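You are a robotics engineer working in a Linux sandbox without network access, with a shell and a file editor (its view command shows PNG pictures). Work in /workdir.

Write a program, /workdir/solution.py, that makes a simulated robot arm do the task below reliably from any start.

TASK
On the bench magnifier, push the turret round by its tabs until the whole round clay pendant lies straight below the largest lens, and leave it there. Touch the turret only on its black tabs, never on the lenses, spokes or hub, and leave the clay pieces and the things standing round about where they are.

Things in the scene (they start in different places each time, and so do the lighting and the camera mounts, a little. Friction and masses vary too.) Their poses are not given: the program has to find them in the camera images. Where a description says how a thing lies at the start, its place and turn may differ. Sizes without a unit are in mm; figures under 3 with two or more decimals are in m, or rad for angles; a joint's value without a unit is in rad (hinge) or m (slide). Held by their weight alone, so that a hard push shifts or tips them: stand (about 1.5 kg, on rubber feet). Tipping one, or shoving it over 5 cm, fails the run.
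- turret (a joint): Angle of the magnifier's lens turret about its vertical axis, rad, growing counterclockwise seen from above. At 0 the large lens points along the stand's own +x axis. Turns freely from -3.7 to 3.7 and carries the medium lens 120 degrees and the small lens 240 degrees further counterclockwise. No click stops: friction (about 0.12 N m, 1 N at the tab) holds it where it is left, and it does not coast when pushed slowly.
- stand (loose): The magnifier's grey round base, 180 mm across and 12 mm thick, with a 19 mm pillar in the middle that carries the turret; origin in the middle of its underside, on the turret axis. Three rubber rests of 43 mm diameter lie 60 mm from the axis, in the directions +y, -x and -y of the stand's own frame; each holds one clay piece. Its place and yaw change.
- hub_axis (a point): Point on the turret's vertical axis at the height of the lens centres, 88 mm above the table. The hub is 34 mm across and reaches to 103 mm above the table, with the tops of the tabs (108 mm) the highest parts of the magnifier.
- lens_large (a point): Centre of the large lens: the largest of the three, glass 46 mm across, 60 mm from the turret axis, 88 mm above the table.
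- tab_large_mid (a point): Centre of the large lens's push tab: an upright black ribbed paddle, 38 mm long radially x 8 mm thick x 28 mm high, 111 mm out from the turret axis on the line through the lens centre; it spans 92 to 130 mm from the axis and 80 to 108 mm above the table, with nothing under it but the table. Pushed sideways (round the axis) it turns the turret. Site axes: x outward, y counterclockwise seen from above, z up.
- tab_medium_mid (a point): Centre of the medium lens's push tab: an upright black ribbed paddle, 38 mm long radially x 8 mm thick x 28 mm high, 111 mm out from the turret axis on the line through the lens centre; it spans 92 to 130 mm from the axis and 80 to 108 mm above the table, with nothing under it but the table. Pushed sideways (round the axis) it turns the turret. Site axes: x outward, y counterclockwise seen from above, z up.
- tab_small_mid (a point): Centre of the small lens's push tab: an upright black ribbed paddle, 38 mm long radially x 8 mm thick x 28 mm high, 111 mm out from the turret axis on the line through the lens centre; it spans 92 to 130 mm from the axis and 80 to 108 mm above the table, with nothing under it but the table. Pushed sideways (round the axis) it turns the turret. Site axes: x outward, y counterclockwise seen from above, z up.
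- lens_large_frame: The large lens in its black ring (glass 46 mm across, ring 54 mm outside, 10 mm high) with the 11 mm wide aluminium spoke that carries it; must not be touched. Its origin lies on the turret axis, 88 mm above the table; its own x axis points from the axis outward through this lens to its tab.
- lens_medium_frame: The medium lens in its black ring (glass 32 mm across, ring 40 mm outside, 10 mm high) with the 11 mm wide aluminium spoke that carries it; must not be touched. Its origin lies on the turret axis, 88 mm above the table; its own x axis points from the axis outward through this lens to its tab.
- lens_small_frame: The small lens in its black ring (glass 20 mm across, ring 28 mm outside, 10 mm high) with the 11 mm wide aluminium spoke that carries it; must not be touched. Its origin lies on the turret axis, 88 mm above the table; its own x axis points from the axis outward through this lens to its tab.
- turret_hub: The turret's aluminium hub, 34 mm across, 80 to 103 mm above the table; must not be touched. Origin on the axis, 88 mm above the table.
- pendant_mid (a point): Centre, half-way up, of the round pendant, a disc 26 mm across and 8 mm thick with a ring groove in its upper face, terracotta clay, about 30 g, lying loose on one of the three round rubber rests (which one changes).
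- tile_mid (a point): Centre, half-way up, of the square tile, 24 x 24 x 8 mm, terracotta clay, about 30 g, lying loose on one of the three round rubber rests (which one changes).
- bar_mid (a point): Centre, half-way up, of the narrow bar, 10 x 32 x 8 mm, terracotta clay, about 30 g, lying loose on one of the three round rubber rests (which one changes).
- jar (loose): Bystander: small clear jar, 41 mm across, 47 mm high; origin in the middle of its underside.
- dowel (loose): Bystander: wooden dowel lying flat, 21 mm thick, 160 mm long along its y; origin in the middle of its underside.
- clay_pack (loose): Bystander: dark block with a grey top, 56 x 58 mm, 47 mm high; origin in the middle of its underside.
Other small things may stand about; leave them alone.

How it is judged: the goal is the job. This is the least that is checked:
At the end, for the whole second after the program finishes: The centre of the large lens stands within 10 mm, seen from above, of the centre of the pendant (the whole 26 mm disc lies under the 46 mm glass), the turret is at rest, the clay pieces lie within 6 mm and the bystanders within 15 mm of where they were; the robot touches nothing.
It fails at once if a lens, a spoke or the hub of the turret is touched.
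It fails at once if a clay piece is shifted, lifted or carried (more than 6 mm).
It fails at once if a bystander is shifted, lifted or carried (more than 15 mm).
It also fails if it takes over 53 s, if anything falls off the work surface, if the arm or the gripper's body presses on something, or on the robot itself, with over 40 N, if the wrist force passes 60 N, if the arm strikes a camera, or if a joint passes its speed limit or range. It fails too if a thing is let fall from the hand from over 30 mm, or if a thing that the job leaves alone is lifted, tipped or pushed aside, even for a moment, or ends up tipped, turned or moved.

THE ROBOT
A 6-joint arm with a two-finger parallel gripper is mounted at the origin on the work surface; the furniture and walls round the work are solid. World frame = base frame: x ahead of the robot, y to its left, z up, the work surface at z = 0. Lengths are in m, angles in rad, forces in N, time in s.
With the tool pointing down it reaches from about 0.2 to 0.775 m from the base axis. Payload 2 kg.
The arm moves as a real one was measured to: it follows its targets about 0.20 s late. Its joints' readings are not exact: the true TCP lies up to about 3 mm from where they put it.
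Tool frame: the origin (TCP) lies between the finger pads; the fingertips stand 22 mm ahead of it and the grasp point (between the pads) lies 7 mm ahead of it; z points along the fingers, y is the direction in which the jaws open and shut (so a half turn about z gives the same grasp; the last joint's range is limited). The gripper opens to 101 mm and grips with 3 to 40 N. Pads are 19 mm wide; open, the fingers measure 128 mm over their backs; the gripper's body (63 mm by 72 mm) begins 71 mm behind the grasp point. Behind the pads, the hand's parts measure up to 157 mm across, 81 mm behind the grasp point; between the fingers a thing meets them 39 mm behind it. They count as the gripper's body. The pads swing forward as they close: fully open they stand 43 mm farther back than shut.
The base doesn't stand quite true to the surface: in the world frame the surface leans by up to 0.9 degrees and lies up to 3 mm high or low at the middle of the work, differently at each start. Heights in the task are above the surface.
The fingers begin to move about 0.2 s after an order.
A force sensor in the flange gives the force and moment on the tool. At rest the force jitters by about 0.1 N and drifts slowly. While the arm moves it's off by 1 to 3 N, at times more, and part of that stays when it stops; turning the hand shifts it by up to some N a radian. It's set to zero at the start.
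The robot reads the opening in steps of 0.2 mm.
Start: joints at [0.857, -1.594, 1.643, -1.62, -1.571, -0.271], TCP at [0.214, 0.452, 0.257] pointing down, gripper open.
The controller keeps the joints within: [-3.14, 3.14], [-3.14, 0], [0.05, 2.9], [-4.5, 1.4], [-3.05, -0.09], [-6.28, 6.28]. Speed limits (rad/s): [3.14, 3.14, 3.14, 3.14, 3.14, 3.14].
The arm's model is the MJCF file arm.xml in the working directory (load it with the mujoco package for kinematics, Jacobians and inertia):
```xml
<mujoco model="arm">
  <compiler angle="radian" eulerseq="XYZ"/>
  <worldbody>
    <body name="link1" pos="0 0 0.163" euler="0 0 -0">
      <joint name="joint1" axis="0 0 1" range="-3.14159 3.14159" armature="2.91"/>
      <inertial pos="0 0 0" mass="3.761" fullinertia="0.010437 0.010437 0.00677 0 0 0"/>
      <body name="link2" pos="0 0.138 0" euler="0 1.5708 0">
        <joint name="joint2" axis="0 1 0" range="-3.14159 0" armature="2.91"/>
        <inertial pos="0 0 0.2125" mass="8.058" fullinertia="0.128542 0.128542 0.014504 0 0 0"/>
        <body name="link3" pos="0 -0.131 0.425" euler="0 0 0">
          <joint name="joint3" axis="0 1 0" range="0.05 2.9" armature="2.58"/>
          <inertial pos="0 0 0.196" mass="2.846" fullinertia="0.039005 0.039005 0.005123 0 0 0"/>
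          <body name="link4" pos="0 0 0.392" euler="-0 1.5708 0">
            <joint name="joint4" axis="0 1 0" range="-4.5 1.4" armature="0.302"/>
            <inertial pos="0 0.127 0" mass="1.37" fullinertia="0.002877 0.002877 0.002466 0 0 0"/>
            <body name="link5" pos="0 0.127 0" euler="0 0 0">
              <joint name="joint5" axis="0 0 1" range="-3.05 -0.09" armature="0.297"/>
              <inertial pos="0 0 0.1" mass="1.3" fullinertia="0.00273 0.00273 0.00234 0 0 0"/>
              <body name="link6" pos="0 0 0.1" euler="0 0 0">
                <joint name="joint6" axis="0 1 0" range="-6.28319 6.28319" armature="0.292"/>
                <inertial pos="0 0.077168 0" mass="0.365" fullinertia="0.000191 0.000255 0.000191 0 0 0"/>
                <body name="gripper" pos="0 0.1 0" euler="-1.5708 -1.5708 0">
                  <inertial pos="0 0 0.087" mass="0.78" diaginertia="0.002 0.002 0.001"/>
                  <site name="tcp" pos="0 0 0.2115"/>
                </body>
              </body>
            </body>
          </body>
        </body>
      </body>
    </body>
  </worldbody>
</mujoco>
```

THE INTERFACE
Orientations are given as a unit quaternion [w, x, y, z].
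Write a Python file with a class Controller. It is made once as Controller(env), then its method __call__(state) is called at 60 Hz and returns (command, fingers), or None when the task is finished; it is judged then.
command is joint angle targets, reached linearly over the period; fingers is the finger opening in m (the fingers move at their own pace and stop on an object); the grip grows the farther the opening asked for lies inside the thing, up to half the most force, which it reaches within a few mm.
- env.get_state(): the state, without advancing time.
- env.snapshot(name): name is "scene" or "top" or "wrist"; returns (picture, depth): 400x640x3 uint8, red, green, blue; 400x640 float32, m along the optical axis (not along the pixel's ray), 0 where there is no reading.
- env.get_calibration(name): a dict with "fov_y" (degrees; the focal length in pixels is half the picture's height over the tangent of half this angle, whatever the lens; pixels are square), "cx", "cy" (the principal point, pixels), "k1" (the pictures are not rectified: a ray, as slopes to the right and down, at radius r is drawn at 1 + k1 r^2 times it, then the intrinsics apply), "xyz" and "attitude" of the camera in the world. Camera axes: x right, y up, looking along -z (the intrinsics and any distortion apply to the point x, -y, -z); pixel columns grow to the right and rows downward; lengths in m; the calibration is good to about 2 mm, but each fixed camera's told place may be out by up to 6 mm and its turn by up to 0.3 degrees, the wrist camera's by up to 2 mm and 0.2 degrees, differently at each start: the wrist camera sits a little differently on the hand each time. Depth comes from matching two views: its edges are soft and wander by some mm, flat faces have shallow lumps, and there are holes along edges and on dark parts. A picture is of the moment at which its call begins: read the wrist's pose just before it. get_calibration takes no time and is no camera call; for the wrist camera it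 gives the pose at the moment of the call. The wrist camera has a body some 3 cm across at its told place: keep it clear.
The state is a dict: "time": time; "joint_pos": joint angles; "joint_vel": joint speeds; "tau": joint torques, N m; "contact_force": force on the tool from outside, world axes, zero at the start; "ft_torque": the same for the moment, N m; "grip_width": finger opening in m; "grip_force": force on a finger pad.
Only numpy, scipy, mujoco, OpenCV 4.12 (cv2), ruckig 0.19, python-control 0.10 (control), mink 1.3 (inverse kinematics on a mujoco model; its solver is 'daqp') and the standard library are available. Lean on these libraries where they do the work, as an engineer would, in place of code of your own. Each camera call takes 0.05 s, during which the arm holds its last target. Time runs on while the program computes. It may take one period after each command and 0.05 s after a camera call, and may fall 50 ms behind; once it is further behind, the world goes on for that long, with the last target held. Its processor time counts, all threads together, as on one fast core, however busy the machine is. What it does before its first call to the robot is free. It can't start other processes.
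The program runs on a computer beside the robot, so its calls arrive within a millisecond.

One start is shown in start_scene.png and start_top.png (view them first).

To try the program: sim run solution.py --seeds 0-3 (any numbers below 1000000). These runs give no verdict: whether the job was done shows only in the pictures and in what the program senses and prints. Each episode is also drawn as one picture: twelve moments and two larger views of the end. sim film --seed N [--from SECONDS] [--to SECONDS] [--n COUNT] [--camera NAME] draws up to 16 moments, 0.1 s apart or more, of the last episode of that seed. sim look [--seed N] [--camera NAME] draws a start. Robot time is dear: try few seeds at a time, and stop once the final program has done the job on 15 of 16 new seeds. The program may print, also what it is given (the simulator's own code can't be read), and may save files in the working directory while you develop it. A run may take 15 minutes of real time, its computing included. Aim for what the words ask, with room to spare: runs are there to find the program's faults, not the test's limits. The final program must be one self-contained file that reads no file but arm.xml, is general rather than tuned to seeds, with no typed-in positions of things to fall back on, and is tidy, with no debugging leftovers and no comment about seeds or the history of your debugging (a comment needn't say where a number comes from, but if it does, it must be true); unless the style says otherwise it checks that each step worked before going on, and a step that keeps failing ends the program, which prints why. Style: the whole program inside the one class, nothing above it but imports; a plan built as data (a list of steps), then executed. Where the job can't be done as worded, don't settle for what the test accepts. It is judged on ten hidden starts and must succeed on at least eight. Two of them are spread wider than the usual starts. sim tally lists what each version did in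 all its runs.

View /workdir/start_scene.png

View /workdir/start_top.png

```bash
cd /workdir; ls -la; sim --help; sim run --help; sim look --help; sim film --help; nproc; python -V
```

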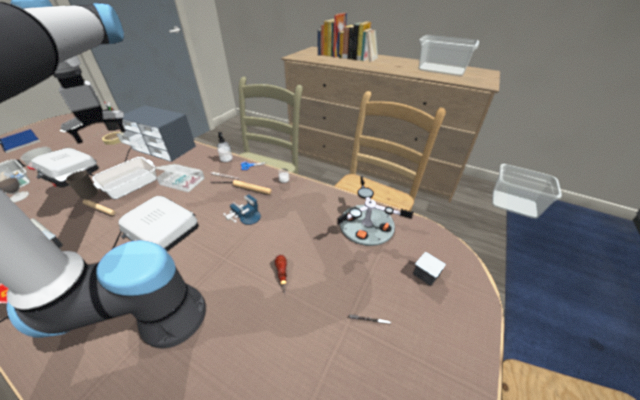

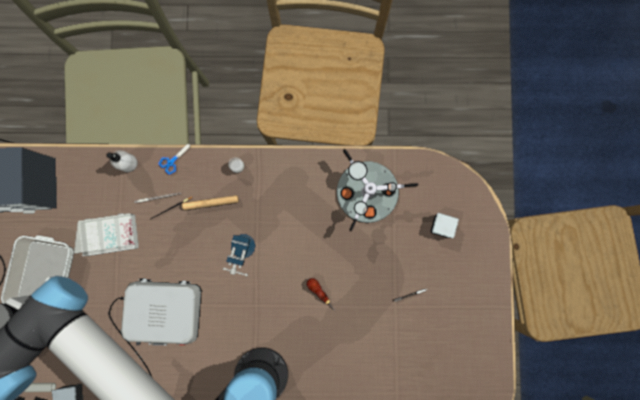

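```text
total 712
drwxr-xr-x  3 agent agent   4096 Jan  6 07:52 .
drwxr-xr-x 23 root  root    4096 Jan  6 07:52 ..
-rw-r--r--  1 agent agent   1909 Jan  1  1970 arm.xml
drwxr-xr-x  2 agent agent   4096 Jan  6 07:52 pics
-rw-r--r--  1 agent agent 391501 Jan  1  1970 start_scene.png
-rw-r--r--  1 agent agent 318204 Jan  1  1970 start_top.png
usage: sim [-h] {run,look,film,tally} ...

positional arguments:
  {run,look,film,tally}

options:
  -h, --help            show this help message and exit
usage: sim run [-h] [--seeds SEEDS] [--film] program

positional arguments:
  program

options:
  -h, --help     show this help message and exit
  --seeds SEEDS
  --film
usage: sim look [-h] [--seed SEED] [--camera CAMERA]

options:
  -h, --help       show this help message and exit
  --seed SEED
  --camera CAMERA
usage: sim film [-h] [--seed SEED] [--from START] [--to STOP] [--n N]
                [--camera CAMERA]

options:
  -h, --help       show this help message and exit
  --seed SEED
  --from START
  --to STOP
  --n N
  --camera CAMERA
4
Python 3.13.15
```

```bash
cd /workdir; for s in 1 2 3 4 5 6; do sim look --seed $s --camera top; done; sim look --seed 1 --camera wrist; ls pics
```

```text
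picture: /workdir/pics/look_1.png
picture: /workdir/pics/look_2.png
picture: /workdir/pics/look_3.png
picture: /workdir/pics/look_4.png
picture: /workdir/pics/look_5.png
picture: /workdir/pics/look_6.png
picture: /workdir/pics/look_7.png
look_1.png
look_2.png
look_3.png
look_4.png
look_5.png
look_6.png
look_7.png
```

```bash
cd /workdir; python -c "
import cv2,numpy as np
I=[cv2.imread(f'pics/look_{i}.png') for i in range(1,8)]
print([i.shape for i in I])
cv2.imwrite('m.png',np.vstack([np.hstack(I[i:i+2]) for i in (0,2,4)]))"
```

View /workdir/m.png

View /workdir/pics/look_7.png

```text
[(400, 640, 3), (400, 640, 3), (400, 640, 3), (400, 640, 3), (400, 640, 3), (400, 640, 3), (400, 640, 3)]
```

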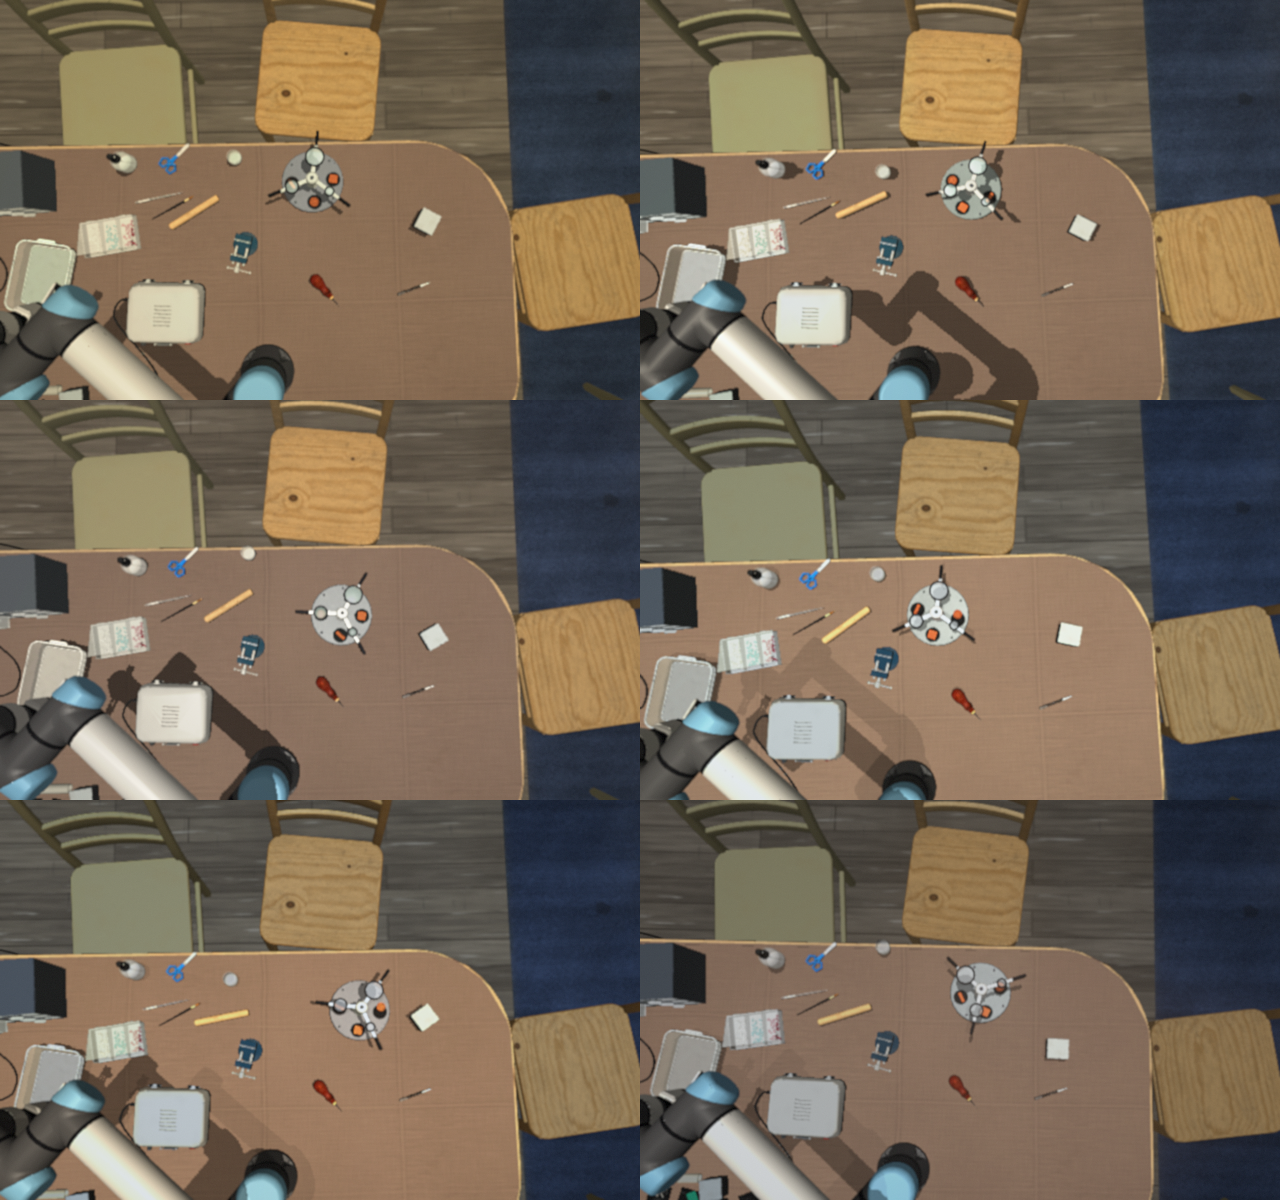

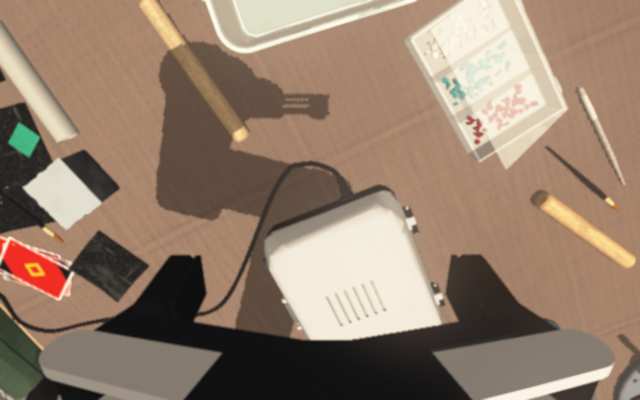

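```bash
cd /workdir; mkdir -p data; cat > probe0.py <<'E'
import numpy as np, mujoco, pickle, time
class Controller:
    def __init__(s, env):
        s.env=env
        m=mujoco.MjModel.from_xml_path('arm.xml'); d=mujoco.MjData(m)
        st=env.get_state(); d.qpos[:]=st['joint_pos']; mujoco.mj_forward(m,d)
        p=d.site_xpos[0]; R=d.site_xmat[0].reshape(3,3)
        print(st,p,R)
        out={}
        for n in ('top','scene','wrist'):
            c=env.get_calibration(n); print(n,c); out[n]=(c,)+tuple(env.snapshot(n))
        M=np.zeros(9); mujoco.mju_quat2Mat(M,np.array(c['attitude'],float))
        print(R.T@(c['xyz']-p), R.T@M.reshape(3,3))
        pickle.dump(out,open('data/p0.pkl','wb'))
    def __call__(s,st): return None
E
sim run probe0.py --seeds 1; python -c "
import pickle,cv2,numpy as np
o=pickle.load(open('data/p0.pkl','rb'))
from scipy.spatial.transform import Rotation as Ro
ims=[]
for n in o:
  c,I,D=o[n]
  f=200/np.tan(np.radians(c['fov_y'])/2); v,u=np.mgrid[:400,:640]
  x=(u-c['cx'])/f;y=(v-c['cy'])/f;a,b=x,y
  for _ in range(8): k=1+c['k1']*(a*a+b*b);a,b=x/k,y/k
  P=np.stack([a*D,-b*D,-D],-1)@Ro.from_quat(c['attitude'],scalar_first=True).as_matrix().T+c['xyz']
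  z=cv2.applyColorMap(np.clip((P[...,2]+.02)/.14*255,0,255).astype('uint8'),cv2.COLORMAP_TURBO); z[D==0]=255
  ims.append(np.hstack([I[...,::-1],z]))
cv2.imwrite('m.png',np.vstack(ims))"
```

View /workdir/m.png

```text
seed 1: ran (1.45 s)
  peaks (forces smoothed over 0.04 s; joint_speed as a share of its limit): {'wrist_N': 0.02, 'joint_speed': 0.0}
  printed:
    {'time': 0.0, 'joint_pos': array([ 0.856704, -1.5939  ,  1.6434  , -1.6203  , -1.5708  , -0.271296]), 'joint_vel': array([-0.00096956,  0.00086265, -0.00332847, -0.00037688,  0.00438052,
            0.00249596]), 'tau': array([-3.22004948e-01, -2.11451701e+01, -2.25275046e+01, -2.42785475e+00,
           -3.88757593e-03,  1.43530819e-02]), 'contact_force': array([0., 0., 0.]), 'ft_torque': array([0.01061606, 0.00707697, 0.00400025]), 'grip_force': 0.0, 'grip_width': 0.10089300000000001} [0.21422132 0.45177621 0.25698873] [[ 4.28464459e-01  9.03558635e-01  3.68905455e-06]
     [ 9.03558635e-01 -4.28464459e-01 -6.75533363e-06]
     [-4.52321127e-06  6.22769747e-06 -1.00000000e+00]]
    top {'fov_y': 44.44362912926026, 'cx': 324.53822821667865, 'cy': 201.22189079838535, 'k1': 0.025008229069963965, 'xyz': array([ 0.38230322, -0.15365153,  1.42677011]), 'attitude': array([-0.69998081, -0.02070288,  0.02531483,  0.71341251])}
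    scene {'fov_y': 73.71269652480137, 'cx': 320.7362234640114, 'cy': 196.85844674252476, 'k1': -0.03609589555693721, 'xyz': array([-0.04852854, -0.43996084,  0.64944706]), 'attitude': array([ 0.77786077,  0.34749124, -0.20875   , -0.48021443])}
    wrist {'fov_y': 56.766669507897525, 'cx': 323.9355970829259, 'cy': 200.84002450135424, 'k1': -0.03902964171537387, 'xyz': array([0.24885924, 0.53047335, 0.40681114]), 'attitude': array([ 0.95734605, -0.18695788,  0.04194683, -0.21627705])}
    [ 0.08594792 -0.0024206  -0.14982281] [[-1.46599265e-03  9.26574968e-01  3.76107271e-01]
     [ 9.99998775e-01  1.56442008e-03  4.37065999e-05]
     [-5.47892324e-04  3.76106875e-01 -9.26576127e-01]]
1 run
```

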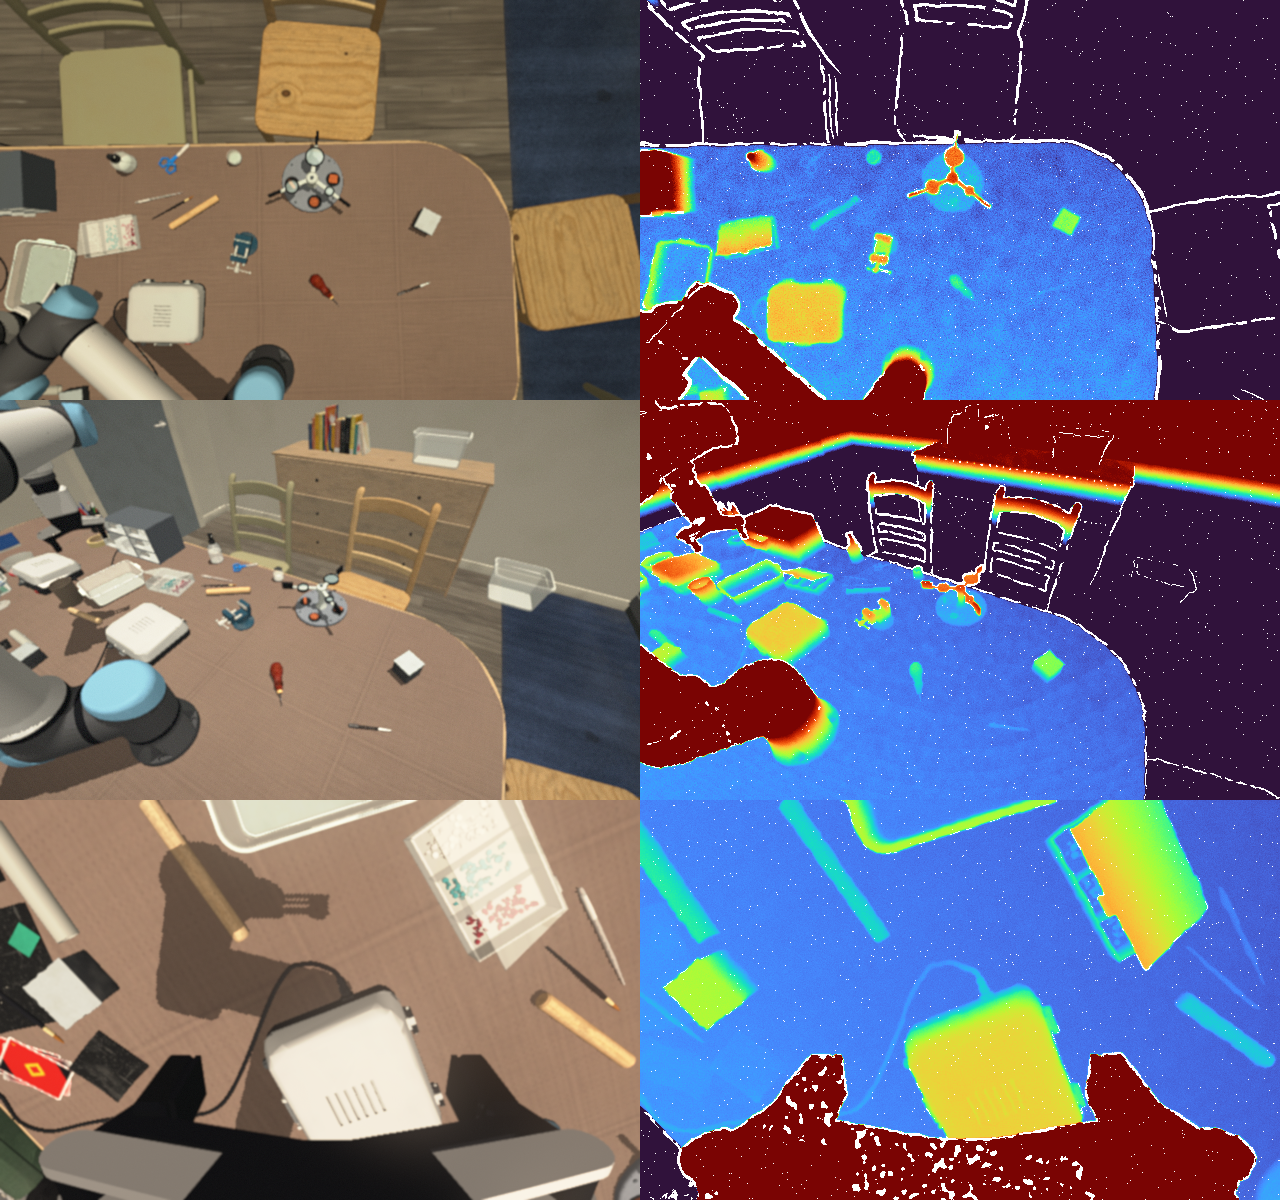

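```bash
cd /workdir; cat > probe1.py <<'E'
import numpy as np, mujoco, pickle, time, cv2, mink, os
from scipy.spatial.transform import Rotation
class Controller:
    def __init__(s, env):
        s.env=env
        s.m=mujoco.MjModel.from_xml_path('arm.xml'); s.cfg=mink.Configuration(s.m)
        s.task=mink.FrameTask('tcp','site',1.,.3,lm_damping=1e-3)
        s.g=s.run(); s.out=[]
    def ik(s,p,yaw,q):
        c,n=np.cos(yaw),np.sin(yaw)
        R=np.array([[c,n,0],[n,-c,0],[0,0,-1.]])
        s.task.set_target(mink.SE3.from_rotation_and_translation(mink.SO3.from_matrix(R),np.array(p)))
        s.cfg.update(q)
        for i in range(100):
            v=mink.solve_ik(s.cfg,[s.task],1.,'daqp',1e-6); v*=min(1,.3/max(abs(v).max(),1e-9)); s.cfg.integrate_inplace(v,1.)
            if abs(v).max()<1e-5:break
        return s.cfg.q.copy()
    def snap(s,n):
        c=s.env.get_calibration(n); st=s.env.get_state(); I,D=s.env.snapshot(n); s.out.append((n,c,I,D,st)); return c,I,D
    def go(s,q,w,T):
        q0=s.q
        for t in np.linspace(0,1,int(T*60)):
            yield q0+(q-q0)*(10*t**3-15*t**4+6*t**5),w
        s.q=q
        for i in range(30): yield q,w
    def run(s):
        s.q=s.env.get_state()['joint_pos'].copy()
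        c,I,D=s.snap('top')
        f=200/np.tan(np.radians(c['fov_y'])/2); v,u=np.mgrid[:400,:640]
        x=(u-c['cx'])/f;y=(v-c['cy'])/f;a,b=x,y
        for _ in range(4): k=1+c['k1']*(a*a+b*b);a,b=x/k,y/k
        P=np.stack([a*D,-b*D,-D],-1)@Rotation.from_quat(c['attitude'],scalar_first=True).as_matrix().T+c['xyz']
        k=(P[...,2]>.07)&(P[...,2]<.12)&(P[...,0]>.3)&(P[...,0]<.75)&(P[...,1]<0.0)&(P[...,1]>-.55)
        C=np.median(P[k],0)[:2]; print(C)
        az=np.arctan2(C[1],C[0])
        for i,(yaw,z,w) in enumerate([(az+np.pi/2,.23,.101),(az,.23,.101),(az-np.pi/2,.23,.101),(az-np.pi/2,.17,.101),(az-np.pi/2,.17,.03),(az-np.pi/2,.17,0)]):
            e=np.array([np.cos(yaw),np.sin(yaw)])
            p=C-e*(.086-(z+.15-.05)*np.tan(np.radians(15)))
            yield from s.go(s.ik([*p,z],yaw,s.q),w,2.2 if i<3 else 1)
            s.snap('wrist')
        pickle.dump(s.out,open('data/v_%d.pkl'%len([f for f in os.listdir('data') if f[0]=='v']),'wb'))
    def __call__(s,st): return next(s.g,None)
E
sim run probe1.py --seeds 1-3; ls data; cat > show.py <<'E'
import pickle,cv2,numpy as np,sys
from scipy.spatial.transform import Rotation as Ro
def cloud(c,D):
  f=200/np.tan(np.radians(c['fov_y'])/2); v,u=np.mgrid[:400,:640]
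  x=(u-c['cx'])/f;y=(v-c['cy'])/f;a,b=x,y
  for _ in range(8): k=1+c['k1']*(a*a+b*b);a,b=x/k,y/k
  return np.stack([a*D,-b*D,-D],-1)@Ro.from_quat(c['attitude'],scalar_first=True).as_matrix().T+c['xyz']
if __name__=='__main__':
 ims=[]
 for n,c,I,D,st in [pickle.load(open(sys.argv[1],'rb'))[int(i)] for i in sys.argv[2:]]:
  P=cloud(c,D)
  z=cv2.applyColorMap(np.clip((P[...,2]+.02)/.14*255,0,255).astype('uint8'),cv2.COLORMAP_TURBO); z[D==0]=255
  ims.append(np.hstack([I[...,::-1],z]))
 cv2.imwrite('m.png',np.vstack(ims))
E
python show.py data/v_1.pkl 1 2 4 6
```

View /workdir/m.png

```text
seed 1: ran (14.25 s)
  peaks (forces smoothed over 0.04 s; joint_speed as a share of its limit): {'wrist_N': 1.0, 'joint_speed': 0.42}
  printed:
    [ 0.52936852 -0.13070796]
seed 2: ran (14.25 s)
  peaks (forces smoothed over 0.04 s; joint_speed as a share of its limit): {'wrist_N': 1.1, 'joint_speed': 0.42}
  printed:
    [ 0.52674282 -0.18887039]
seed 3: ran (14.25 s)
  peaks (forces smoothed over 0.04 s; joint_speed as a share of its limit): {'wrist_N': 1.09, 'joint_speed': 0.42}
  printed:
    [ 0.45655407 -0.22276066]
seed 1 drawn, picture: /workdir/pics/film_4_1.png
seed 2 drawn, picture: /workdir/pics/film_4_2.png
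seed 3 drawn, picture: /workdir/pics/film_4_3.png
3 run
p0.pkl
v_0.pkl
v_1.pkl
v_2.pkl
```

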